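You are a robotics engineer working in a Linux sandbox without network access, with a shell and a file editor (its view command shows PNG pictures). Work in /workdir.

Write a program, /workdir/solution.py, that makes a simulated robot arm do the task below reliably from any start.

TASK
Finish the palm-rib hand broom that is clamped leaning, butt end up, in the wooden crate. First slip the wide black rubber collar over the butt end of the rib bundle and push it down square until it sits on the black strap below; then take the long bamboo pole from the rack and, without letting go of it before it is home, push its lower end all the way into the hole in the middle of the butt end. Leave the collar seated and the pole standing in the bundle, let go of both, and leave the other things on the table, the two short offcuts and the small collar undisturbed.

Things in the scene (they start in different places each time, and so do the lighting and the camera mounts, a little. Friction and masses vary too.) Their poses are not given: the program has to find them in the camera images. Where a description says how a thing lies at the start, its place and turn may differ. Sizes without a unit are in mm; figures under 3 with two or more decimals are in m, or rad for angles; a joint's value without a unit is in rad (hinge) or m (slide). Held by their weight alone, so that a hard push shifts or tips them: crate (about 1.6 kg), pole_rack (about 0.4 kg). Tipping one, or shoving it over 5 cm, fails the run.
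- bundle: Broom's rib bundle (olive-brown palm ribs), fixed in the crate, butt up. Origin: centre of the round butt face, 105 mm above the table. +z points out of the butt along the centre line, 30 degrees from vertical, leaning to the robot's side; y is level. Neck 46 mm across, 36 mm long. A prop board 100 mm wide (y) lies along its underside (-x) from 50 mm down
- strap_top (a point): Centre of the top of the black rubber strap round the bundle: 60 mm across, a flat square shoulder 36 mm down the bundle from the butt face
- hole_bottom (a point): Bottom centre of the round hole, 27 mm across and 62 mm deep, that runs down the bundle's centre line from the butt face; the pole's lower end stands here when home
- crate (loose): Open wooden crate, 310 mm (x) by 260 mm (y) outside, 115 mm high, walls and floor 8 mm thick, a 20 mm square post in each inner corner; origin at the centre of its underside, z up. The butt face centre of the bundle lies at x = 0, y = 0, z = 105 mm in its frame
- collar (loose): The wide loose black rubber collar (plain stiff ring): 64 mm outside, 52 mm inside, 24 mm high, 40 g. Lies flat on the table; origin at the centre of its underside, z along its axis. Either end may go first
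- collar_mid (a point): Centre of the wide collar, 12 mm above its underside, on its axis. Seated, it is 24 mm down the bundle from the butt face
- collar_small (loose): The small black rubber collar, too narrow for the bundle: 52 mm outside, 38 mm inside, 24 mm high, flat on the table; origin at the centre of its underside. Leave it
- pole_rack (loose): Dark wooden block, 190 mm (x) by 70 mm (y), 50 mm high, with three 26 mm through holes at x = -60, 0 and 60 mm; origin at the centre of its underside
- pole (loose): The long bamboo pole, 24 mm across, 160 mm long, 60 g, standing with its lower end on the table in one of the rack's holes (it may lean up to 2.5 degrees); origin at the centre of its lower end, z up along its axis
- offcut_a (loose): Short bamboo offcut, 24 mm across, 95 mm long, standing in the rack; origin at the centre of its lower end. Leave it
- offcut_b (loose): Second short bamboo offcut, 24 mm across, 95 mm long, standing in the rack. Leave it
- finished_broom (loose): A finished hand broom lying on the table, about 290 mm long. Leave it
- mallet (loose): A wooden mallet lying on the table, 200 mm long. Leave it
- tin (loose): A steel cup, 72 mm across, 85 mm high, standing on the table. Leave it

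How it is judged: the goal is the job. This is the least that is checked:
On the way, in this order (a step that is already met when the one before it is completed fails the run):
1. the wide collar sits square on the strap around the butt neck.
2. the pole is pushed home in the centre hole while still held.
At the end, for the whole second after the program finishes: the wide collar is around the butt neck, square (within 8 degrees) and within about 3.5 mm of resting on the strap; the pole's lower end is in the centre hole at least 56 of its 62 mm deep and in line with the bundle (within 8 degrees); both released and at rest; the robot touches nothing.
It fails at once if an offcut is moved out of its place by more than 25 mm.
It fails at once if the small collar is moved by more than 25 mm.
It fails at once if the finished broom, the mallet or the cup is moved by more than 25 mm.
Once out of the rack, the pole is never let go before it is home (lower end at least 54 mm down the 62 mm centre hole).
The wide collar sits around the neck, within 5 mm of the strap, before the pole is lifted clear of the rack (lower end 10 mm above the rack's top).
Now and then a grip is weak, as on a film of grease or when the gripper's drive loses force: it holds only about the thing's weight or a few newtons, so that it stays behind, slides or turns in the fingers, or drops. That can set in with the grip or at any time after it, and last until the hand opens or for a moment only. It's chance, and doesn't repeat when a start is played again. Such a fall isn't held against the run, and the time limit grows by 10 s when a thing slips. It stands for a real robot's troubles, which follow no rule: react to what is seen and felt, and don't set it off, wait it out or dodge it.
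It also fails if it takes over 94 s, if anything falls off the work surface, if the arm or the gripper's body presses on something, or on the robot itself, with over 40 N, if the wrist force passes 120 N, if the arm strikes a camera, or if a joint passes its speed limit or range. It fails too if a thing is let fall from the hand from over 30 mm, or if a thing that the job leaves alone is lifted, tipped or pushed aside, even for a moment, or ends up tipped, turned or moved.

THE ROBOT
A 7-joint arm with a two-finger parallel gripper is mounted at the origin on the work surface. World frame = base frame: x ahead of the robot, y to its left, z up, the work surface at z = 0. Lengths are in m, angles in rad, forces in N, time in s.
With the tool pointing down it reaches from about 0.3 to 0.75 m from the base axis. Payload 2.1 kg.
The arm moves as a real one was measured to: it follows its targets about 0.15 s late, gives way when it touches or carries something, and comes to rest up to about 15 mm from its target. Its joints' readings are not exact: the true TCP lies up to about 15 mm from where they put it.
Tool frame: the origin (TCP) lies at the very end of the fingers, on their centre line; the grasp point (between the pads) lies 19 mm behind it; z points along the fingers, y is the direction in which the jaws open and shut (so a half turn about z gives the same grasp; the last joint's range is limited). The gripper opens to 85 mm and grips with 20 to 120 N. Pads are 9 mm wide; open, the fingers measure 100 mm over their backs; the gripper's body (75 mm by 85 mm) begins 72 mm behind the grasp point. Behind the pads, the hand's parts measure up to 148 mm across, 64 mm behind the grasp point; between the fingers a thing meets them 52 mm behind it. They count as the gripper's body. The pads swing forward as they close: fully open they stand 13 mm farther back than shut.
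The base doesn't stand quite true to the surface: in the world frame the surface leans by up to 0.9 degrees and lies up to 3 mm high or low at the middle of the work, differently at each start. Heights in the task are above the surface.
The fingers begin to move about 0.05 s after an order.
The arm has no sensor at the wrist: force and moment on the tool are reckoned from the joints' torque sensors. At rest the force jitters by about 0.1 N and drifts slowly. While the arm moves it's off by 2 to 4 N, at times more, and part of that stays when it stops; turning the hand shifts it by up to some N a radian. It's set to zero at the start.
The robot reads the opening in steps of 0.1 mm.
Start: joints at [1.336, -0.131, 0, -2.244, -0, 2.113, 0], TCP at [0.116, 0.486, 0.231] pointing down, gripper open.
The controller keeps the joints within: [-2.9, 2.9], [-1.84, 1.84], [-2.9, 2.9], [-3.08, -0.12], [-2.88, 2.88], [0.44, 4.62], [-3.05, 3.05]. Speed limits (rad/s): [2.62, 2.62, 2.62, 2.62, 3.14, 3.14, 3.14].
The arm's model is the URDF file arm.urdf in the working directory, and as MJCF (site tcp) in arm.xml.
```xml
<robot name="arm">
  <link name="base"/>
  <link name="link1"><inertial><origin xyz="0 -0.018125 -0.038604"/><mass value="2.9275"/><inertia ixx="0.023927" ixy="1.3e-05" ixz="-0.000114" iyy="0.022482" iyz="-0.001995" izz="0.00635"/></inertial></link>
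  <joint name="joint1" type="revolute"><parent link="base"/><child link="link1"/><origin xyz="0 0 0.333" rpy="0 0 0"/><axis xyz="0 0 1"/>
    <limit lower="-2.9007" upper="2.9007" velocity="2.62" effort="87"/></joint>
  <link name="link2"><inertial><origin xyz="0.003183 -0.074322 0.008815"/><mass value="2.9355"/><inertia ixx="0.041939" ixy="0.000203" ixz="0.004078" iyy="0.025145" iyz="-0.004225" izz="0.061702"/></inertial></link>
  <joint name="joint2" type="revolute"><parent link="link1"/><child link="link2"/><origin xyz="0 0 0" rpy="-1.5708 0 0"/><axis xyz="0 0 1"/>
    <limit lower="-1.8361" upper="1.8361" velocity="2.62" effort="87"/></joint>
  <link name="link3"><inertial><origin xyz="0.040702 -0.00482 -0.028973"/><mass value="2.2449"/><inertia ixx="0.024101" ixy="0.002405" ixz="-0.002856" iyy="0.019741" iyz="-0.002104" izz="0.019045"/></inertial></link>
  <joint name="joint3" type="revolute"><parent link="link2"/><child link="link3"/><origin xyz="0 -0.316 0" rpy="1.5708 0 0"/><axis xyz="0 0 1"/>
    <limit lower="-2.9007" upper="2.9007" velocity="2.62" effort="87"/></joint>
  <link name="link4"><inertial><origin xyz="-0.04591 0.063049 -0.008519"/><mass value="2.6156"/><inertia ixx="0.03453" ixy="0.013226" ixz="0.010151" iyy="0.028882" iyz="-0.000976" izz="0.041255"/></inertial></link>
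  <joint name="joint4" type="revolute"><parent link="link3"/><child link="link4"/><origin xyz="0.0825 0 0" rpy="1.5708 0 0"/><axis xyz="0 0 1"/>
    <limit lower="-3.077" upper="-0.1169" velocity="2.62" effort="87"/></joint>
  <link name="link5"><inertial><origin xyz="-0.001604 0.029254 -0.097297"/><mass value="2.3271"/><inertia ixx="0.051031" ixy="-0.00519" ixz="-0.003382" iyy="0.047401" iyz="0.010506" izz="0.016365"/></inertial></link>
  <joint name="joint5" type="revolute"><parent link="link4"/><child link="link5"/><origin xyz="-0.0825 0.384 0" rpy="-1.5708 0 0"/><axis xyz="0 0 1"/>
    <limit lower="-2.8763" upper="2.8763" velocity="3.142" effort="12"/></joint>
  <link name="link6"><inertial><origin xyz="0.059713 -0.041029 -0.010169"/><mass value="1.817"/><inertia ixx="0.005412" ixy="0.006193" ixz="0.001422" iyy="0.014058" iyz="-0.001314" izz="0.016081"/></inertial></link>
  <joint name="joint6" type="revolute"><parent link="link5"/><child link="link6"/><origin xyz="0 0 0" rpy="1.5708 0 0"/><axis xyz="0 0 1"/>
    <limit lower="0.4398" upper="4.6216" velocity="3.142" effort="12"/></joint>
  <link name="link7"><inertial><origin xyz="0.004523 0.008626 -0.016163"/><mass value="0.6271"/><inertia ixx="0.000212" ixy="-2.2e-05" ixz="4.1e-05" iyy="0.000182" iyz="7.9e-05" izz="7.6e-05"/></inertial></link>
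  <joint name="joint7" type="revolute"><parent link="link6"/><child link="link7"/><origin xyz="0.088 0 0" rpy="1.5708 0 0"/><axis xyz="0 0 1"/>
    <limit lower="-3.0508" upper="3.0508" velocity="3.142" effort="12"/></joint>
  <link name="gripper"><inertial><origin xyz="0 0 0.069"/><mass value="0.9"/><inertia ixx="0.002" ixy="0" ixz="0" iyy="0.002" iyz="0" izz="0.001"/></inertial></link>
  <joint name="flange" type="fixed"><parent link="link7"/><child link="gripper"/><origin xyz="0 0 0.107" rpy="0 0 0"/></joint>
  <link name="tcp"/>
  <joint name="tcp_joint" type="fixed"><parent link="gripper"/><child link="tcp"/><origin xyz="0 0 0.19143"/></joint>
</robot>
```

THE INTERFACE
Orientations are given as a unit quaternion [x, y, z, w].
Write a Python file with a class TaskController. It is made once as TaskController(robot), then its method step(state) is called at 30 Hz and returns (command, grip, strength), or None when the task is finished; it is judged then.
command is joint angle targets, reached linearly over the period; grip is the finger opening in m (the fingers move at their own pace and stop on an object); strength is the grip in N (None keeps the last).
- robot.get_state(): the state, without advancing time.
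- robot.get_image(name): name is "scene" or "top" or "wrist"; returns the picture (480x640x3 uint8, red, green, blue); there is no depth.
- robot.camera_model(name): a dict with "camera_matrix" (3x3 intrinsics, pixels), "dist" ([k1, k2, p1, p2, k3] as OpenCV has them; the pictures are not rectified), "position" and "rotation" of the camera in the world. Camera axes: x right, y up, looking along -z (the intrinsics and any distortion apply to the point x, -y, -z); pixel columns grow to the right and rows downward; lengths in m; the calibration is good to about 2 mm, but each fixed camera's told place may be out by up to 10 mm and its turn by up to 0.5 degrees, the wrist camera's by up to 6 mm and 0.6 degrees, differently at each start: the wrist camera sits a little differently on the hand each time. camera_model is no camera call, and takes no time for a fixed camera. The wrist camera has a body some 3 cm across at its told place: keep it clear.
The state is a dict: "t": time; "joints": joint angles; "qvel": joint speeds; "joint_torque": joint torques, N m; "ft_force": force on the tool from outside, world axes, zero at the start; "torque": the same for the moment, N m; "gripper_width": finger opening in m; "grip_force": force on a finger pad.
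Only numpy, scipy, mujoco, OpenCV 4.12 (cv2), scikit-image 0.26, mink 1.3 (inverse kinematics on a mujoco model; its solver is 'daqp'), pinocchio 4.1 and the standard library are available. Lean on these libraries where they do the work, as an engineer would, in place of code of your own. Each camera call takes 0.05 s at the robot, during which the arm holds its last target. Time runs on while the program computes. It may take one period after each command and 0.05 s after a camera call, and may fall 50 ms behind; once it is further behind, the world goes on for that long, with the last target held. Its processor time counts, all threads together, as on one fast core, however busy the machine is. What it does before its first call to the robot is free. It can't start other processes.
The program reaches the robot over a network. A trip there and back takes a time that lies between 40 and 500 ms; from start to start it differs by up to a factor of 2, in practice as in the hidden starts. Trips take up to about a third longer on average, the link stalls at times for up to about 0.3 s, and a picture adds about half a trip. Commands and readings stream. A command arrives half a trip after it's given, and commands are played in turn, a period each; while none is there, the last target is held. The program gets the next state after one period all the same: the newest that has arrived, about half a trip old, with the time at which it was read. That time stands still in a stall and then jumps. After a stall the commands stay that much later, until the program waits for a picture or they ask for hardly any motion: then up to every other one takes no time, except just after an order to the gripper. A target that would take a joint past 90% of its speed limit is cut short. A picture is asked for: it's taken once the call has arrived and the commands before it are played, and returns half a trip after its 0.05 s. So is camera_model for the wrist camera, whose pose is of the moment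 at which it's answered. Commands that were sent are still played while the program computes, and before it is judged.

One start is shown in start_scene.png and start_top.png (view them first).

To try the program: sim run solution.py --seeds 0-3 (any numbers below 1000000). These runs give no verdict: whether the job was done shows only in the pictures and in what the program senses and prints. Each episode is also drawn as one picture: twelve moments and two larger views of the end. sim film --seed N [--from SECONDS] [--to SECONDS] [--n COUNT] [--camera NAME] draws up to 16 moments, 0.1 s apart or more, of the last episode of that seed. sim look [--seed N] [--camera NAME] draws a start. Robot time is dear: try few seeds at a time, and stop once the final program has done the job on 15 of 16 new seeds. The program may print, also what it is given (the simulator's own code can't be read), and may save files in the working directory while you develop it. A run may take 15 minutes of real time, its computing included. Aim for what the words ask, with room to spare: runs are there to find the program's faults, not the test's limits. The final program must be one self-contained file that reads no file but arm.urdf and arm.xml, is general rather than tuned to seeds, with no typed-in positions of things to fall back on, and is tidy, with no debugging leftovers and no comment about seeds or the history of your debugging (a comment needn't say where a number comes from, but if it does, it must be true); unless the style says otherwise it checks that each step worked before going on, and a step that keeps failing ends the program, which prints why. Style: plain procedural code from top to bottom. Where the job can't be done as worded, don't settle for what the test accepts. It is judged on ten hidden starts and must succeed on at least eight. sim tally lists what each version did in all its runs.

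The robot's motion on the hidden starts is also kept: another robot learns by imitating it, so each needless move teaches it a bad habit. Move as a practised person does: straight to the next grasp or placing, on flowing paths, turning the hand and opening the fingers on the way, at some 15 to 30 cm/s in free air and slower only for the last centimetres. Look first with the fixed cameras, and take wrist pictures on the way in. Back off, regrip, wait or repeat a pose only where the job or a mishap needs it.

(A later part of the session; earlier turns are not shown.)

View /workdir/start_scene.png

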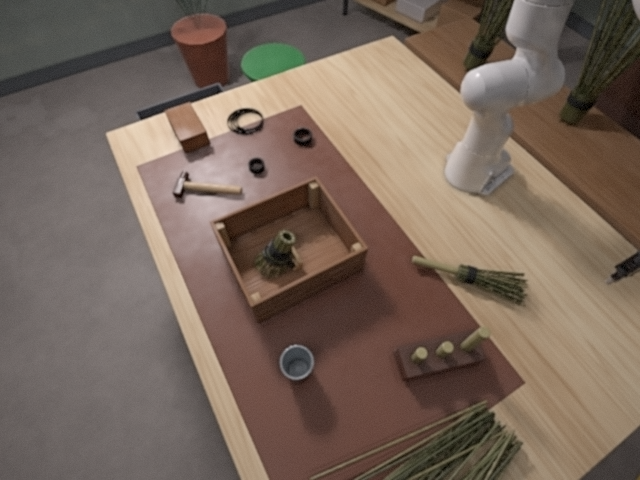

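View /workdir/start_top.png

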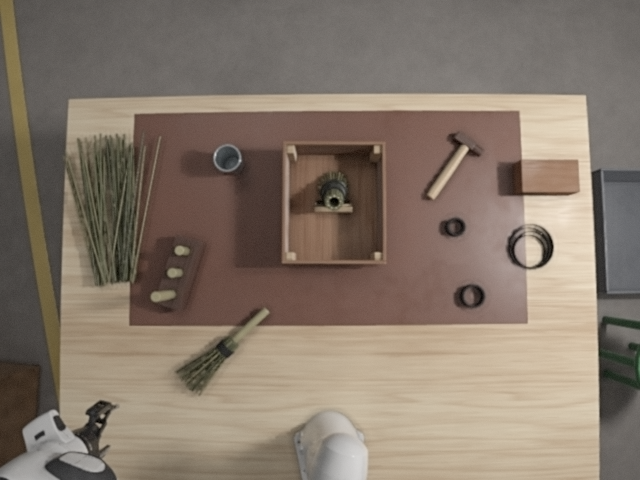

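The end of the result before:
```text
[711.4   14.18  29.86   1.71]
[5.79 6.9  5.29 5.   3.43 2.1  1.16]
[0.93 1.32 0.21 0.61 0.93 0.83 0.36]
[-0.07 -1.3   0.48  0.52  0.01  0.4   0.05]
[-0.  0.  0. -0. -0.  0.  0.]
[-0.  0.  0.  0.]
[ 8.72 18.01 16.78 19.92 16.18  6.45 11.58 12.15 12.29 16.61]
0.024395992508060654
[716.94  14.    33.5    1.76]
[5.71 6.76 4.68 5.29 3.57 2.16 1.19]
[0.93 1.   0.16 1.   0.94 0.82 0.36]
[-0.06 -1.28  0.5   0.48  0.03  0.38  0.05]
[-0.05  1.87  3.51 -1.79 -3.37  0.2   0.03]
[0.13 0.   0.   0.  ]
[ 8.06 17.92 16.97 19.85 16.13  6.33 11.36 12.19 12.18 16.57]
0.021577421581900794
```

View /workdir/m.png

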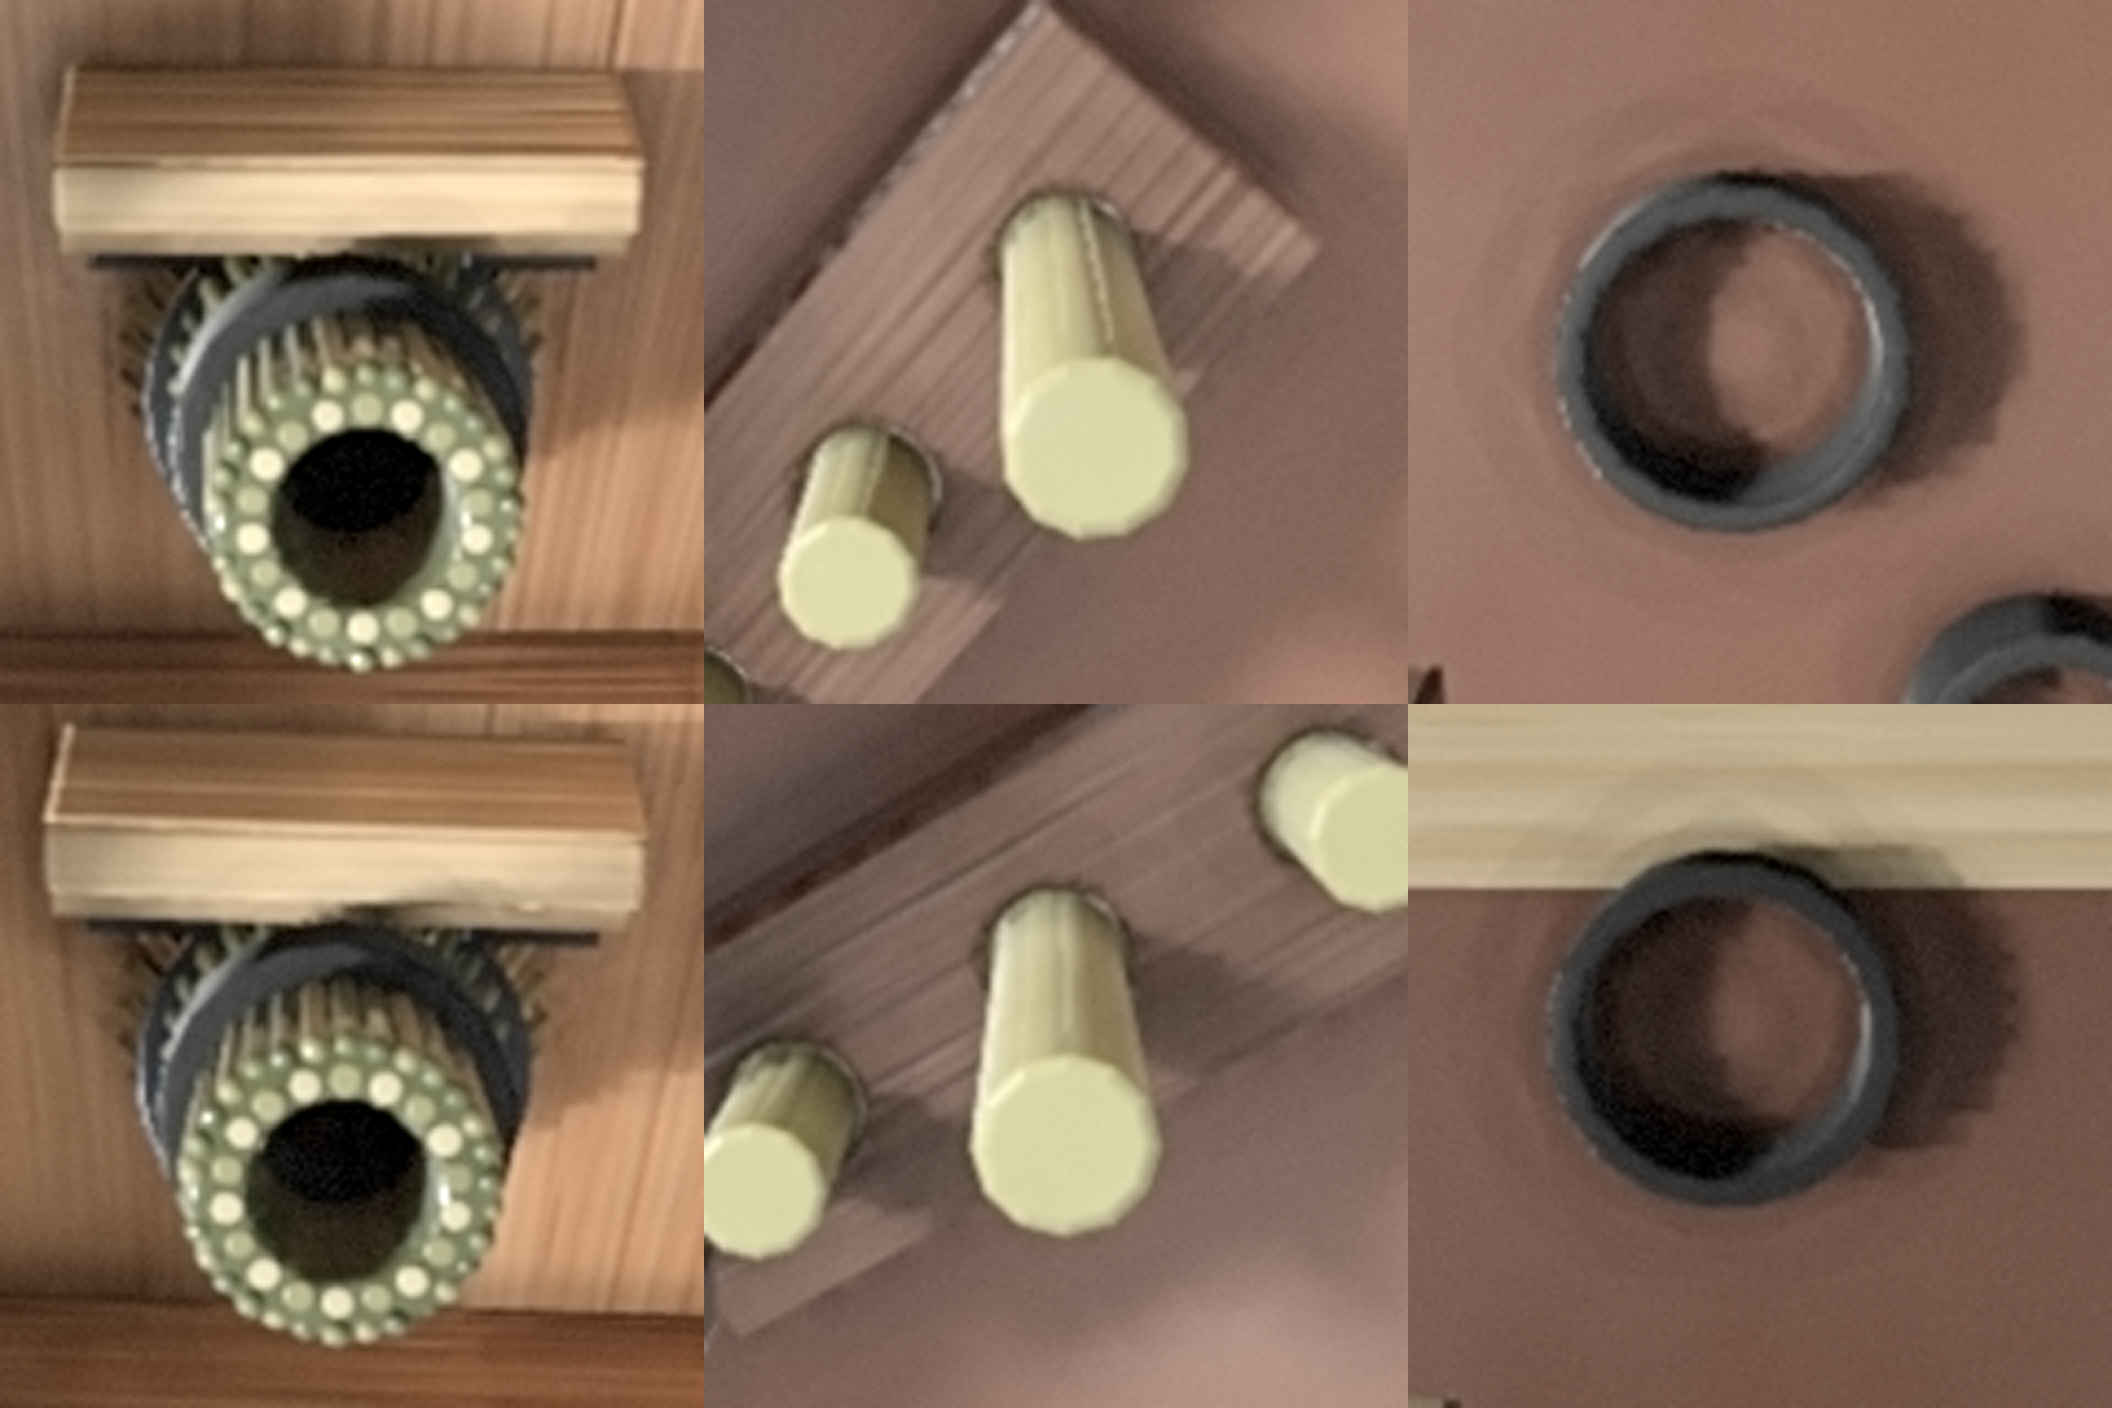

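```bash
cd /workdir; cat > p0_head.py <<'E'
"""Finish the palm-rib broom: seat the wide collar, then push the pole home.

The fixed cameras give the layout. Each grasp and fit is then measured with the
wrist camera, which sees the fingers, the held thing and its target in one
picture, so that the errors of the joints and of the camera mounts cancel.

Poses are 4x4 matrices. The collar and the pole have their origin at the centre
of the lower end and z up their axis. Functions that move the arm are
generators that yield one command per period; the job itself is at the bottom.
"""
from collections import deque, namedtuple
from types import SimpleNamespace

import cv2
import mink
import mujoco
import numpy as np
from scipy.interpolate import CubicSpline
from scipy.ndimage import gaussian_filter1d
from scipy.optimize import least_squares
from scipy.spatial.transform import Rotation, Slerp

cv2.setNumThreads(1)

PERIOD = 1 / 30

# The things.
CRATE_HALF = np.array([0.155, 0.130])
CRATE_HEIGHT = 0.115
CRATE_WALL = 0.008
BUTT_HEIGHT = 0.105
BUTT_LEAN = np.radians(30)
NECK_LENGTH = 0.036
HOLE_DEPTH = 0.062
RIB_RING_RADIUS = 0.0166  # the pale rib ends that ring the hole
RIB_COUNT = 16
COLLAR_RADIUS = 0.032
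COLLAR_BORE = 0.026
COLLAR_HEIGHT = 0.024
POLE_RADIUS = 0.012
POLE_LENGTH = 0.160
OFFCUT_LENGTH = 0.095
RACK_HEIGHT = 0.050
RACK_PITCH = 0.060

# The hand.
FULL_OPENING = 0.085
PAD_HALF_WIDTH = 0.0045

# The arm's servo, fitted to recorded motion: springs and dampers at the joints
# and at the flange, working against dry friction and a steady load.
JOINT_SPRING = np.diag([40.0, 30, 50, 25, 35, 25, 10])
JOINT_DAMPER = np.diag([5.0, 6.5, 5.2, 5.0, 3.3, 2.1, 1.1])
FLANGE_SPRING = np.diag([730.0] * 3 + [14.5] * 3)
FLANGE_DAMPER = np.diag([34.0] * 3 + [1.8] * 3)
JOINT_FRICTION = np.array([0.90, 1.25, 0.65, 0.58, 0.90, 0.80, 0.34])
JOINT_LOAD = np.array([-0.07, -1.30, 0.0, 0.52, 0.01, 0.40, 0.05])

View = namedtuple("View", "image matrix dist pose")


class JobFailed(Exception):
    """A step could not be done; the message says why."""


# ---------------------------------------------------------------- geometry

def make_pose(rotation, position):
    pose = np.eye(4)
    pose[:3, :3], pose[:3, 3] = rotation, position
    return pose


def shift(x=0.0, y=0.0, z=0.0):
    return make_pose(np.eye(3), [x, y, z])


def turn(axes, angles):
    return make_pose(Rotation.from_euler(axes, angles).as_matrix(), 0)


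def inverse(pose):
    return np.linalg.inv(pose)


def transform(pose, points):
    return np.asarray(points) @ pose[:3, :3].T + pose[:3, 3]


def unit(vectors):
    return vectors / (np.linalg.norm(vectors, axis=-1, keepdims=True) + 1e-12)


def spokes(count):
    """Unit vectors evenly spaced round the z axis."""
    angles = np.arange(count) * 2 * np.pi / count
    return np.c_[np.cos(angles), np.sin(angles), np.zeros(count)]


def span(half, step):
    count = round(half / step)
    return np.arange(-count, count + 1) * step


def lattice(*axes):
    return np.stack(np.meshgrid(*axes, indexing="ij"), -1)


# ---------------------------------------------------------------- pictures

def camera_pose(model):
    """The camera's pose with OpenCV's axes: x right, y down, z ahead."""
    rotation = Rotation.from_quat(model["rotation"]).as_matrix()
    return make_pose(rotation * [1, -1, -1], model["position"])


def project(view, points):
    local = (np.asarray(points) - view.pose[:3, 3]) @ view.pose[:3, :3]
    xy = local[..., :2] / np.maximum(local[..., 2:], 1e-3)
    r2 = np.minimum(xy[..., :1] ** 2 + xy[..., 1:] ** 2, 2.0)
    k1, k2, _, _, k3 = view.dist
    return xy * (1 + r2 * (k1 + r2 * (k2 + r2 * k3))) * np.diag(view.matrix)[:2] + view.matrix[:2, 2]


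def point_at_height(view, pixel, height):
    xy = cv2.undistortPoints(np.float64([[pixel]]), view.matrix, view.dist).ravel()
    ray = view.pose[:3, :3] @ [*xy, 1]
    return view.pose[:3, 3] + ray * (height - view.pose[2, 3]) / ray[2]


def sample(image, pixels):
    return cv2.remap(image, np.float32(pixels), None, cv2.INTER_LINEAR, borderMode=cv2.BORDER_REPLICATE)


def blur(image, sigma):
    return cv2.GaussianBlur(np.float32(image), (0, 0), sigma)


def disc(size):
    return cv2.getStructuringElement(cv2.MORPH_ELLIPSE, (size, size))


def log_colours(image):
    """Logarithms of red, green and blue: their differences ignore the brightness."""
    return cv2.split(cv2.log(blur(image, 0.7) + 15))


def rubber_likeness(image):
    red, _, blue = log_colours(image)
    return blue - 1.3 * red


def bamboo_likeness(image):
    red, green, blue = log_colours(image)
    return green + 2 * np.minimum(green - red, 0) + 0.5 * (green - blue)


E
cat > p1_fixed.py <<'E'
# ------------------------------------------- the layout, from fixed cameras

CELL = 0.003
TABLE = lattice(np.arange(0.15, 0.96, CELL), span(0.6, CELL))


def plan_view(view, image, height):
    """The image resampled on the table's grid, true for things at this height."""
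    return sample(image, project(view, np.dstack([TABLE, np.full(TABLE.shape[:2], height)])))


def beside(plan, offset):
    """For each cell of a plan, the value found at this offset from it."""
    move = np.float32([[1, 0, -offset[1] / CELL], [0, 1, -offset[0] / CELL]])
    return cv2.warpAffine(plan, move, plan.shape[::-1], borderMode=cv2.BORDER_REPLICATE)


def best_cell(scores):
    cell = np.unravel_index(scores.argmax(), scores.shape)
    return scores[cell], *TABLE[cell]


def find_crate(top):
    """The crate's pose, from its pale rim and corner posts."""
    red, green, blue = cv2.split(plan_view(top, cv2.merge(log_colours(top.image)), CRATE_HEIGHT))
    rim = np.minimum(cv2.morphologyEx(red, cv2.MORPH_TOPHAT, disc(11)), 0.3) + np.clip(green - blue, 0.1, 0.25)
    rim -= blur(rim, 4)
    corners = np.array([[1, 1], [1, -1], [-1, -1], [-1, 1]])
    shapes = np.array([corners * (CRATE_HALF - CRATE_WALL / 2)]
                      + [corner * (CRATE_HALF - 0.018) + corners * 0.008 for corner in corners])

    def match(yaw):
        cells = shapes @ turn("z", yaw)[:2, :2].T / CELL + 70
        walls, *posts = np.int32(np.round(cells[..., ::-1] * 16))
        template = np.zeros((141, 141), np.uint8)
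        cv2.polylines(template, [walls], True, 255, 1, cv2.LINE_AA, 4)
        cv2.fillPoly(template, posts, 255, cv2.LINE_AA, 4)
        return *best_cell(cv2.filter2D(rim, -1, np.float32(template / template.sum()))), yaw

    rough_yaw = max(match(yaw) for yaw in np.radians(span(45, 3)))[-1]
    score, x, y, yaw = max(match(rough_yaw + extra) for extra in np.radians(span(1.5, 0.5)))
    if score < 0.03:
        raise JobFailed("the crate is not in the top picture")
    return shift(x, y) @ turn("z", yaw)


def find_flat_collar(top):
    """Score and place of the best dark ring of the wide collar's size."""
    red = plan_view(top, np.log(np.float32(top.image[..., 0]) + 10), 0.018)
    middle = (COLLAR_RADIUS + COLLAR_BORE) / 2
    contrasts = [np.minimum(beside(red, spoke * (middle + 0.010)), beside(red, spoke * (middle - 0.012)))
                 - beside(red, spoke * middle) for spoke in spokes(16)]
    return best_cell(np.clip(contrasts, -0.3, 0.4).mean(0))


def find_racked_pole(top, scene):
    """The pole's pose: find three sticks in a row, then see which is the long one."""
    views = (top, scene)
    maps = [np.minimum(cv2.morphologyEx(bamboo_likeness(view.image), cv2.MORPH_TOPHAT, np.ones((19, 19))), 1.0)
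            for view in views]
    sticks = blur(plan_view(top, maps[0], 0.08), 2)

    def match_row(step):
        on = np.min([beside(sticks, k * step) for k in (-1, 0, 1)], 0)
        between = np.mean([beside(sticks, k * step) for k in (-1.4, -0.5, 0.5, 1.4)], 0)
        return *best_cell(on - between), *step

    score, x, y, *step = max(match_row(RACK_PITCH * spoke) for spoke in spokes(72)[:36])
    if score < 0.3:
        raise JobFailed("the rack is not in the top picture")
    holes = np.array([x, y, 0]) + np.outer([-1, 0, 1], step)

    def match_silhouettes(view, bamboo, long_one):
        centre = np.round(project(view, holes[1] + [0, 0, 0.1]))
        template = np.zeros((101, 101), np.uint8)
        for index, hole in enumerate(holes):
            heights = (RACK_HEIGHT, POLE_LENGTH if index == long_one else OFFCUT_LENGTH)
            ends = np.vstack([hole + [0, 0, z] + POLE_RADIUS * spokes(24) for z in heights])
            hull = cv2.convexHull(np.int32((project(view, ends) - centre + 50) * 16))
            cv2.fillConvexPoly(template, hull, 255, cv2.LINE_AA, 4)
        scores = cv2.matchTemplate(cv2.getRectSubPix(bamboo, (133, 133), tuple(centre)), np.float32(template),
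                                   cv2.TM_CCOEFF_NORMED, mask=np.float32(cv2.dilate(template, disc(9)) > 0))
        _, best, _, place = cv2.minMaxLoc(np.nan_to_num(scores, posinf=0))
        return best, np.array(place) - 16

    matches = [[match_silhouettes(view, bamboo, k) for view, bamboo in zip(views, maps)] for k in range(3)]
    long_one = np.argmax([in_top[0] + in_scene[0] for in_top, in_scene in matches])
    pixel = project(top, holes[long_one] + [0, 0, POLE_LENGTH]) + matches[long_one][0][1]
    return shift(*point_at_height(top, pixel, POLE_LENGTH)[:2])


E
cat > p2_wrist.py <<'E'
# -------------------------------------- exact poses, from the wrist camera
# An outline function takes the camera's place in a thing's frame, and returns
# points on the thing's outline with the directions along it and out of it.

UP = np.array([0.0, 0.0, 1.0])


def pad_outline(_):
    """The end, the inner corner and the far edge of each pad of the open hand."""
    rows = []
    for side in (-1, 1):
        y, z = side * 0.0427, -0.013
        rows += [([-PAD_HALF_WIDTH, y + side * d, z], [0, 1, 0], UP) for d in np.linspace(0.001, 0.005, 6)]
        rows += [([x, y, z], [1, 0, 0], [0, -side, 0]) for x in span(0.003, 0.001)]
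        rows += [([PAD_HALF_WIDTH, y, z - d], UP, [0, -side, 0]) for d in np.linspace(0.003, 0.032, 12)]
    return np.array(rows, float).transpose(1, 0, 2)


def cylinder_outline(eye, radius, low, high, count):
    out = spokes(count)
    facing = out @ eye > radius
    rows = []
    for z, end_seen, sign in ((low, eye[2] < low, -1), (high, eye[2] > high, 1)):
        rim = out[facing != end_seen]
        rows.append([radius * rim + z * UP, np.cross(UP, rim), rim + sign * UP])
    if np.hypot(*eye[:2]) > radius:
        heights = np.arange(low + 0.004, high - 0.003, 0.005)[:, None]
        for sign in (-1, 1):
            angle = np.arctan2(eye[1], eye[0]) + sign * np.arccos(radius / np.hypot(*eye[:2]))
            side = np.tile([np.cos(angle), np.sin(angle), 0], (len(heights), 1))
            rows.append([radius * side + heights * UP, np.broadcast_to(UP, side.shape), side])
    return np.concatenate(rows, axis=1)


def collar_outline(eye):
    rows = [cylinder_outline(eye, COLLAR_RADIUS, 0, COLLAR_HEIGHT, 48)]
    out = spokes(40)
    for z in (0, COLLAR_HEIGHT):
        rim = COLLAR_BORE * out + z * UP
        at_other_end = rim + (eye - rim) * (COLLAR_HEIGHT - 2 * z) / (eye[2] - z + 1e-9)
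        see_through = np.linalg.norm(at_other_end[:, :2], axis=1) < COLLAR_BORE
        rows.append(np.array([rim, np.cross(UP, out), -out])[:, see_through])
    return np.concatenate(rows, axis=1)


def pole_outline(eye):
    return cylinder_outline(eye, POLE_RADIUS, 0, POLE_LENGTH, 48)


def racked_pole_outline(eye):
    return cylinder_outline(eye, POLE_RADIUS, RACK_HEIGHT, POLE_LENGTH, 48)


def outline_in_view(view, outline, pose):
    """Outline points in the thing's frame, their pixels and outward pixel normals."""
    points, along, out = outline(transform(inverse(pose), view.pose[:3, 3]))
    pixels, ahead, outside = project(view, transform(pose, [points, points + 1e-4 * along, points + 1e-4 * out]))
    normals = unit((ahead - pixels)[:, ::-1] * [1, -1])
    return points, pixels, normals * np.sign(np.sum(normals * (outside - pixels), 1, keepdims=True))


def search_outline(view, likeness, outline, poses, offsets):
    """The pose, among poses moved by world offsets, whose outline stands out best."""
    smooth = blur(likeness, 1.5)
    offsets = offsets.reshape(-1, 1, 3)
    best_score, best_pose = -np.inf, None
    for pose in poses:
        points, _, normals = (part[::2] for part in outline_in_view(view, outline, pose))
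        pixels = project(view, transform(pose, points) + offsets)
        contrast = sample(smooth, pixels - 3 * normals) - sample(smooth, pixels + 3 * normals)
        scores = np.tanh(contrast / 0.25).mean(1)
        if scores.max() > best_score:
            best_score, best_pose = scores.max(), shift(*offsets[scores.argmax(), 0]) @ pose
    return best_pose


def nudged(pose, change):
    return pose @ make_pose(cv2.Rodrigues(change[3:])[0], change[:3])


def fit_outline(view, likeness, outline, pose, doubt):
    """Pull an outline onto the picture's edges.

    doubt says how far the pose may be out along and about its own axes.
    Returns the pose and the share of the outline that lies on an edge.
    """
    doubt, change = np.array(doubt), np.zeros(6)
    colours = blur(view.image, 0.6)
    for reach in (7, 4, 2.5):
        points, pixels, normals = outline_in_view(view, outline, nudged(pose, change * doubt))
        steps = span(reach + 1, 0.25)
        across = pixels[:, None] + steps[:, None] * normals[:, None]
        profile, colour = sample(likeness, across), sample(colours, across)
        fall = profile[:, :-8] - profile[:, 8:]
        sharpness = np.linalg.norm(colour[:, 2:-6] - colour[:, 6:-2], axis=2)
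        strength = gaussian_filter1d(sharpness * np.clip(fall / 0.15, 0, 1), 1.5, axis=1)
        found = strength.max(1) > 2.5
        edges = pixels + steps[4:-4][strength.argmax(1), None] * normals

        def misfit(change):
            moved = project(view, transform(nudged(pose, change * doubt), points))
            return np.r_[np.sum((moved - edges) * normals, 1)[found], 0.5 * change]

        fit = least_squares(misfit, change, loss="cauchy", f_scale=reach / 5, max_nfev=8)
        change = fit.x
    return nudged(pose, change * doubt), np.sum(abs(fit.fun[:-6]) < 1.0) / len(points)


def calibrate_mount(view):
    """The wrist camera's true pose on the hand, from a view given in the tool frame."""
    red, _, blue = log_colours(view.image)
    likeness = blue - 1.8 * red
    offsets = lattice(span(0.009, 0.001), span(0.009, 0.001), span(0.006, 0.002))
    hand = search_outline(view, likeness, pad_outline, [np.eye(4)], offsets)
    hand, share = fit_outline(view, likeness, pad_outline, hand, [0.004] * 3 + [0.002, 0.002, 0.006])
    if share < 0.5:
        raise JobFailed("the wrist camera does not show the fingers")
    return inverse(hand) @ view.pose


def measure_butt(view, butt, reach, depth_doubt):
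    """Refine the butt's place from the ring of rib ends; also returns how many were seen."""
    cell = 0.0005
    ribs = RIB_RING_RADIUS * spokes(RIB_COUNT)
    green = np.sqrt(np.float32(view.image[..., 1]))
    sight = unit(butt[:3, 3] - view.pose[:3, 3])

    def spots_on_face(pose, half):
        face = transform(pose, lattice(span(half, cell), span(half, cell), [0.0])[:, :, 0])
        flat = sample(green, project(view, face))
        smooth = blur(flat, 0.0013 / cell)
        xx, yy, xy = (cv2.Sobel(smooth, -1, *order) for order in ((2, 0), (0, 2), (1, 1)))
        return face, np.maximum(-(xx + yy) / 2 - np.hypot((xx - yy) / 2, xy), 0), smooth - blur(flat, 0.002 / cell)

    template = np.zeros((81, 81), np.float32)
    template[tuple(np.int32(np.round(ribs[:, :2] / cell + 40)).T)] = 1
    template[tuple(np.int32(np.round(0.55 * ribs[:, :2] / cell + 40)).T)] = -0.5
    template = blur(template, 1.5)

    def match(depth):
        face, spots, _ = spots_on_face(shift(*depth * sight) @ butt, reach + 0.02)
        scores = cv2.matchTemplate(np.minimum(spots, 0.3), template, cv2.TM_CCORR)
        row, column = np.unravel_index(scores.argmax(), scores.shape)
        return scores.max(), *face[row + 40, column + 40]

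    rough = make_pose(butt[:3, :3], max(match(depth) for depth in span(2 * depth_doubt, 0.008))[1:])
    face, spots, peaks = spots_on_face(rough, 0.02)
    seen, pixels = [], []
    for rib in ribs:
        row, column = np.int32(np.round(rib[:2] / cell + 40))
        patch = np.s_[row - 4:row + 5, column - 4:column + 5]
        weight = np.maximum(peaks[patch] - 0.6 * peaks[patch].max(), 0)
        if spots[patch][2:-2, 2:-2].max() > 0.08 and weight.any():
            seen.append(rib)
            pixels.append(project(view, np.tensordot(weight, face[patch], 2) / weight.sum()))
    if len(seen) < 4:
        return butt, 0

    def placed(change):
        return nudged(rough, np.r_[change[:3], 0, 0, change[3]])

    def misfit(change):
        pose = placed(change)
        deeper = sight @ (pose[:3, 3] - butt[:3, 3])
        return np.r_[(project(view, transform(pose, seen)) - pixels).ravel(),
                     0.25 * deeper / depth_doubt, 0.25 * change[3] / 0.02]

    fit = least_squares(misfit, np.zeros(4), loss="soft_l1", f_scale=0.25, x_scale=[0.001] * 3 + [0.02])
    count = np.sum(np.linalg.norm(fit.fun[:-2].reshape(-1, 2), axis=1) < 0.8)
    return make_pose(butt[:3, :3], placed(fit.x)[:3, 3]), count


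E
cat > util.py <<'E'
import glob,pickle,time
for f in sorted(glob.glob('p[0-9]_*.py')): exec(open(f).read())
np.set_printoptions(precision=2,suppress=True,linewidth=220)
_m=mujoco.MjModel.from_xml_path('arm.xml');_D=mujoco.MjData(_m)
def fk(q):
    _D.qpos[:]=q;mujoco.mj_kinematics(_m,_D);return make_pose(_D.site_xmat[0].reshape(3,3),_D.site_xpos[0])
def six(T): return np.r_[T[:3,3]*1e3,np.degrees(Rotation.from_matrix(T[:3,:3]).as_rotvec())]
def draw(view,pix,size=160,out=480,c=None):
    c=np.round((pix.min(0)+pix.max(0))/2) if c is None else c
    s=out/size
    im=cv2.warpAffine(view.image[...,::-1],np.float32([[s,0,out/2-c[0]*s],[0,s,out/2-c[1]*s]]),(out,out),flags=cv2.INTER_CUBIC)
    for p in pix: cv2.circle(im,tuple(np.int32(((p-c)*s+out/2)*16).tolist()),18,(0,0,255),-1,cv2.LINE_AA,4)
    return im
def sheet(O,n,name='m.png'):
    O=O+[O[0]*0]*(-len(O)%n);cv2.imwrite(name,np.vstack([np.hstack(O[i:i+n]) for i in range(0,len(O),n)]))
E
cat > t5.py <<'E'
exec(open('util.py').read())
O=[];M=[];X=[]
for i in range(12):
    d=pickle.load(open(f'data/s{i}.pkl','rb'));w=d['wrist_m']
    v=View(d['wrist'],w['camera_matrix'],w['dist'],inverse(fk(d['st']['joints']))@camera_pose(w))
    t=time.time();m=calibrate_mount(v);M.append(m);X.append(six(v.pose@inverse(m)));print(i,X[-1],time.time()-t)
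    if i<2: v=v._replace(pose=m);O.append(draw(v,outline_in_view(v,pad_outline,np.eye(4))[1][25*i:25*i+25],90))
print(np.mean(X,0),np.std(X,0))
for k,i in(('4417211',2),('4389446',3)):
    d=pickle.load(open(f'data/s{i}.pkl','rb'))
    top,sc=[View(d[n],d[n+'_m']['camera_matrix'],d[n+'_m']['dist'],camera_pose(d[n+'_m'])) for n in('top','scene')]
    t=time.time();crate=find_crate(top);col=shift(*find_flat_collar(top)[1:]);pole=find_racked_pole(top,sc);print(time.time()-t)
    butt=crate@shift(z=.105)@turn('y',-BUTT_LEAN)
    for tag,im,a,b,n in pickle.load(open(f'data/probe_{k}.pkl','rb'))[1]:
        v=View(im,w['camera_matrix'],w['dist'],fk(b['joints'])@M[i]);t=time.time()
        if tag in('pole','collar'):
            L,o,P,db=(bamboo_likeness(im),racked_pole_outline,pole,[.01]*3+[.04,.04,1e-6]) if tag=='pole' else (rubber_likeness(im),collar_outline,col,[.01]*3+[.01,.01,1e-6])
            p=search_outline(v,L,o,[P],lattice(span(.036,.002),span(.036,.002),[0]));p,s=fit_outline(v,L,o,p,db);px=outline_in_view(v,o,p)[1]
        else:
            P=butt;p,s=measure_butt(v,butt,.035,.012);px=project(v,transform(p,RIB_RING_RADIUS*spokes(16)))
        print(tag,six(P)[:3],six(inverse(P)@p),s,time.time()-t);O.append(draw(v,px,120))
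sheet(O,4)
E
python3 t5.py
```

View /workdir/m.png

```text
0 [ 2.73 -2.22 -4.51 -0.05  0.06 -0.73] 0.04651832580566406
1 [ 3.05  3.62 -3.43 -0.03  2.45 -0.39] 0.022246360778808594
2 [ 4.86 -1.55 -1.74  0.41  1.73  0.1 ] 0.021643400192260742
3 [-0.14 -0.7  -5.11 -0.07  1.26 -0.28] 0.01889777183532715
4 [-1.62 -0.51  1.93  0.02  0.07 -0.74] 0.022416114807128906
5 [-7.7   0.66 -7.86 -0.02  0.02 -0.28] 0.02281022071838379
6 [ 0.75 -2.31 -6.84 -0.02  1.97 -0.27] 0.019112586975097656
7 [ 0.65  0.99 -4.01 -0.01  1.57 -0.29] 0.020205974578857422
8 [ 1.73  1.34 -3.87  0.07  1.27  0.42] 0.019259929656982422
9 [ 0.09 -3.12 -4.27  0.    1.29 -0.08] 0.01862049102783203
10 [ 3.85  3.34  0.34 -0.08  1.82 -0.31] 0.021721839904785156
11 [ 4.16 -2.47 -0.68  0.44  0.04 -0.35] 0.0189669132232666
[ 1.04 -0.24 -3.34  0.05  1.13 -0.27] [3.24 2.16 2.73 0.17 0.83 0.3 ]
0.33257031440734863
pole [506.96 266.43   0.  ] [ -2.43 -10.18   5.32  -0.79   0.71   0.  ] 0.9333333333333333 0.02342367172241211
far [549.  -3. 105.] [  9.29  -0.98 -32.64   0.    -0.     0.  ] 8 0.027415990829467773
near [549.  -3. 105.] [  9.44   1.45 -23.63   0.    -0.     0.  ] 4 0.025228500366210938
far2 [549.  -3. 105.] [  7.81  -0.29 -27.26   0.    -0.     0.  ] 6 0.02373027801513672
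collar [ 333. -261.    0.] [ -7.79 -19.02  -6.6   -1.6   -0.3   -0.  ] 0.8297872340425532 0.02638554573059082
0.3288242816925049
pole [530.62 286.36   0.  ] [ 7.33 -3.79  2.09 -0.98 -0.8  -0.  ] 0.8666666666666667 0.01989579200744629
far [519.   9. 105.] [ 17.14   3.83 -32.06   0.     0.    -0.  ] 8 0.02508234977722168
near [519.   9. 105.] [ 19.11   7.54 -25.84   0.     0.    -0.  ] 4 0.025498628616333008
far2 [519.   9. 105.] [ 16.51   4.12 -30.78   0.     0.    -0.  ] 6 0.024269580841064453
collar [ 534. -375.    0.] [  1.59 -16.91  -6.11  -1.16  -2.7   -0.  ] 0.7340425531914894 0.02215290069580078
```

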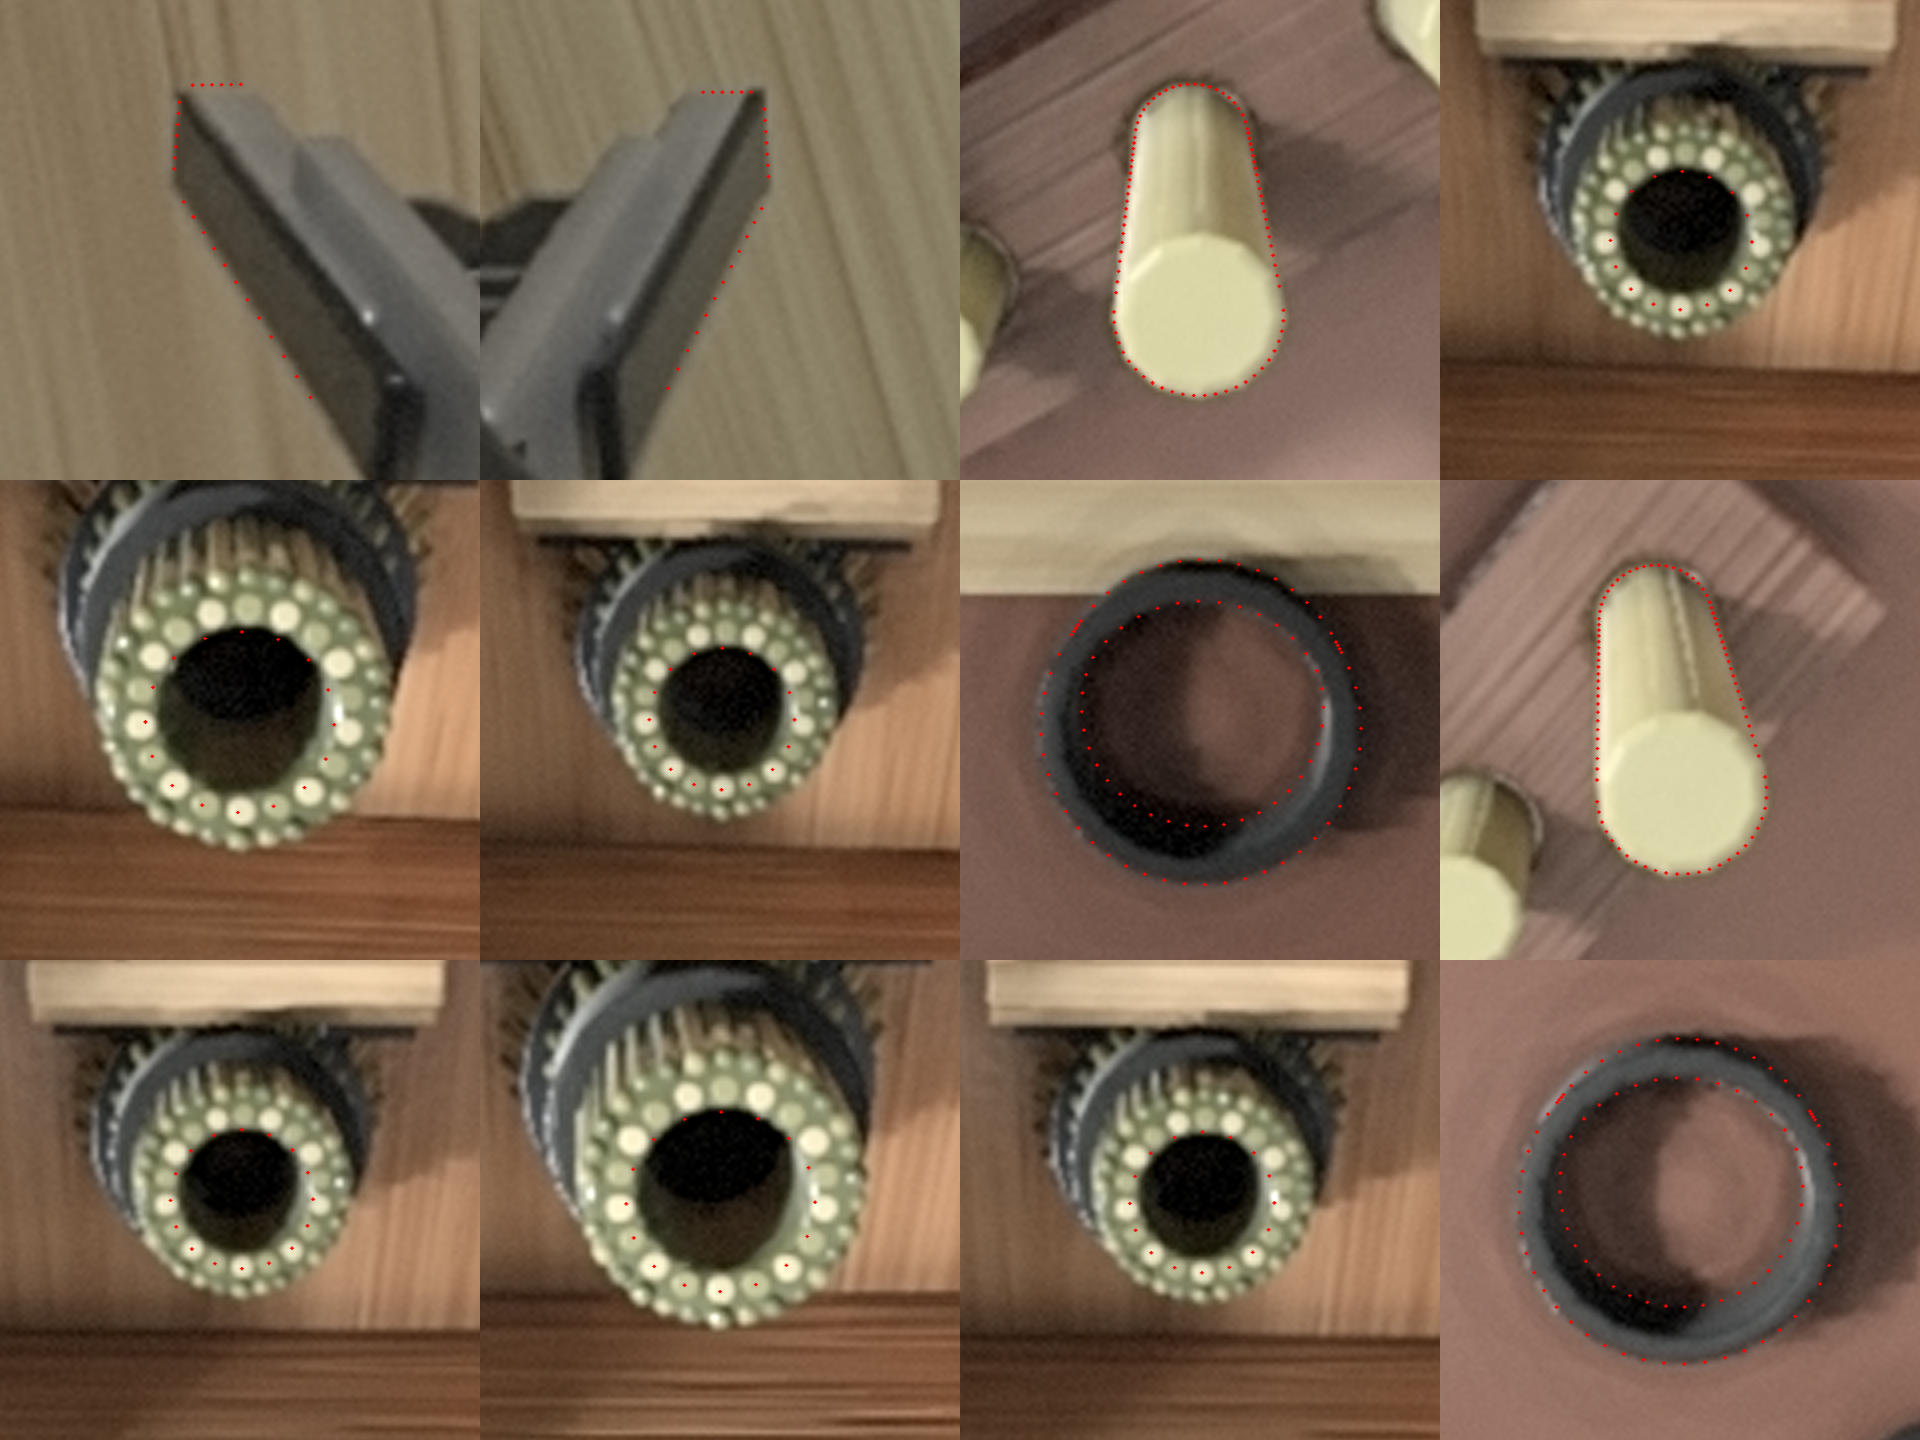

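```bash
cd /workdir; sed -i 's/^RIB_COUNT = 16/RIB_COUNT = 18/' p0_head.py; cat > t6.py <<'E'
exec(open('util.py').read())
E=[]
def model(p):
    rows=[]
    for side in(-1,1):
        y,z=side*p[0],-.013
        rows+=[[-p[1],y+side*d,z] for d in np.linspace(.001,.005,6)]+[[x,y,z] for x in span(.003,.001)]+[[p[1]+p[2]*d,y,z-d] for d in np.linspace(.003,.032,12)]
    return np.array(rows)
for i in range(12):
    d=pickle.load(open(f'data/s{i}.pkl','rb'));w=d['wrist_m']
    v=View(d['wrist'],w['camera_matrix'],w['dist'],inverse(fk(d['st']['joints']))@camera_pose(w))
    m=calibrate_mount(v);_,px,n=outline_in_view(v._replace(pose=m),pad_outline,np.eye(4))
    st=span(4,.1);pr=sample(blur(v.image[...,0],.7),px[:,None]+st[:,None]*n[:,None]);g=gaussian_filter1d(pr,5,axis=1,order=1)
    e=st[g.argmin(1)];E.append((v,px+e[:,None]*n,n))
def res(x):
    o=[]
    for (v,e,n),c in zip(E,x[3:].reshape(-1,6)):
        o+=[((project(v._replace(pose=nudged(v.pose,c)),model(x[:3]))-e)*n).sum(1)/.15,c/np.repeat([.003,.005],3)]
    return np.hstack(o)
r=least_squares(res,np.r_[.0427,.0045,0,np.zeros(72)],x_scale=.001,loss='soft_l1',f_scale=2)
print(r.x[:3]*1e3,np.median(abs(r.fun))*.15);print(r.x[3:].reshape(-1,6)*np.repeat([1e3,57.3],3))
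E
python3 t6.py; python3 t5.py | tail -12
```

```text
[ 41.69   4.96 -47.87] 0.7098872111868494
[[ 7.3  -3.55  3.19 -0.26 -2.77  1.18]
 [18.52 15.63  4.76  6.39 -4.94  2.44]
 [10.27  5.31 -2.66  3.07 -3.71 -0.21]
 [-7.69  6.4   2.97  2.19  2.16 -0.07]
 [-7.81  2.91 -0.94 -0.07  2.3   0.43]
 [11.13 -9.13 19.58 -6.16 -3.53  0.67]
 [-8.55  9.66  9.29  3.69  2.45 -0.88]
 [-4.45  1.53  7.69  0.73  1.34 -0.52]
 [-0.28 -5.59  8.47 -1.77  0.06 -0.42]
 [-0.93 -6.88  3.83 -2.17 -0.65  0.54]
 [ 2.28 -5.5   3.19 -1.38 -0.09  0.26]
 [-4.08 -5.04 -2.26 -0.07  0.39 -0.52]]
0.33698558807373047
pole [506.96 266.43   0.  ] [ -2.43 -10.18   5.32  -0.79   0.71   0.  ] 0.9333333333333333 0.02011251449584961
far [549.  -3. 105.] [ 2.07 -1.21 -9.39  0.   -0.    0.  ] 17 0.027484416961669922
near [549.  -3. 105.] [ 1.96  1.32 -6.12  0.   -0.    0.  ] 15 0.026546716690063477
far2 [549.  -3. 105.] [ 1.92 -0.36 -8.88  0.   -0.    0.  ] 17 0.026271820068359375
collar [ 333. -261.    0.] [ -7.79 -19.02  -6.6   -1.6   -0.3   -0.  ] 0.8297872340425532 0.022173643112182617
0.33426880836486816
pole [530.62 286.36   0.  ] [ 7.33 -3.79  2.09 -0.98 -0.8  -0.  ] 0.8666666666666667 0.020612716674804688
far [519.   9. 105.] [ 11.9    3.47 -16.9    0.     0.    -0.  ] 16 0.025614023208618164
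near [519.   9. 105.] [ 12.34   6.7  -11.65   0.     0.    -0.  ] 14 0.02594900131225586
far2 [519.   9. 105.] [ 11.77   3.88 -16.51   0.     0.    -0.  ] 16 0.026648521423339844
collar [ 534. -375.    0.] [  1.59 -16.91  -6.11  -1.16  -2.7   -0.  ] 0.7340425531914894 0.02243828773498535
```

```bash
cd /workdir; sed -i 's/g.argmin/g.argmax/' t6.py; sed -i 's/^RIB_RING_RADIUS = 0.0166/RIB_RING_RADIUS = 0.0160/' p0_head.py; python3 t6.py; python3 t5.py | grep -E 'far|near'
```

```text
[43.22  4.06 -0.54] 0.10987083754063315
[[-4.12 -4.41  1.37 -0.04  0.57  0.15]
 [ 2.71 -1.49  0.23  0.64  0.3   0.15]
 [ 0.64 -4.13 -2.13  0.31 -0.69  0.07]
 [-1.67 -1.63  2.88 -0.2   0.3   0.13]
 [-1.32  1.17 -3.99 -0.15  0.21  0.21]
 [-0.63  4.08  6.87 -0.34  0.3  -0.13]
 [-1.48 -1.63  4.14  0.23 -0.21  0.52]
 [ 0.6  -0.89  1.32  0.19  0.1   0.11]
 [ 3.31 -1.94  0.84  0.29 -0.64 -0.01]
 [-2.87 -2.58  2.26 -0.58 -0.11  0.09]
 [ 3.04 -3.41 -3.54 -0.03  0.14  0.35]
 [-1.81 -4.69 -3.13  0.02 -0.32 -0.24]]
far [549.  -3. 105.] [-0.46 -1.43  2.45  0.   -0.    0.  ] 17 0.03076791763305664
near [549.  -3. 105.] [-0.82  0.97  2.77  0.   -0.    0.  ] 14 0.02778482437133789
far2 [549.  -3. 105.] [-0.6  -0.64  2.85  0.   -0.    0.  ] 17 0.027197837829589844
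far [519.   9. 105.] [ 8.99  3.08 -4.36  0.    0.   -0.  ] 17 0.026491165161132812
near [519.   9. 105.] [ 9.24  6.11 -2.59  0.    0.   -0.  ] 13 0.026262521743774414
far2 [519.   9. 105.] [ 8.85  3.51 -3.92  0.    0.   -0.  ] 16 0.025810956954956055
```

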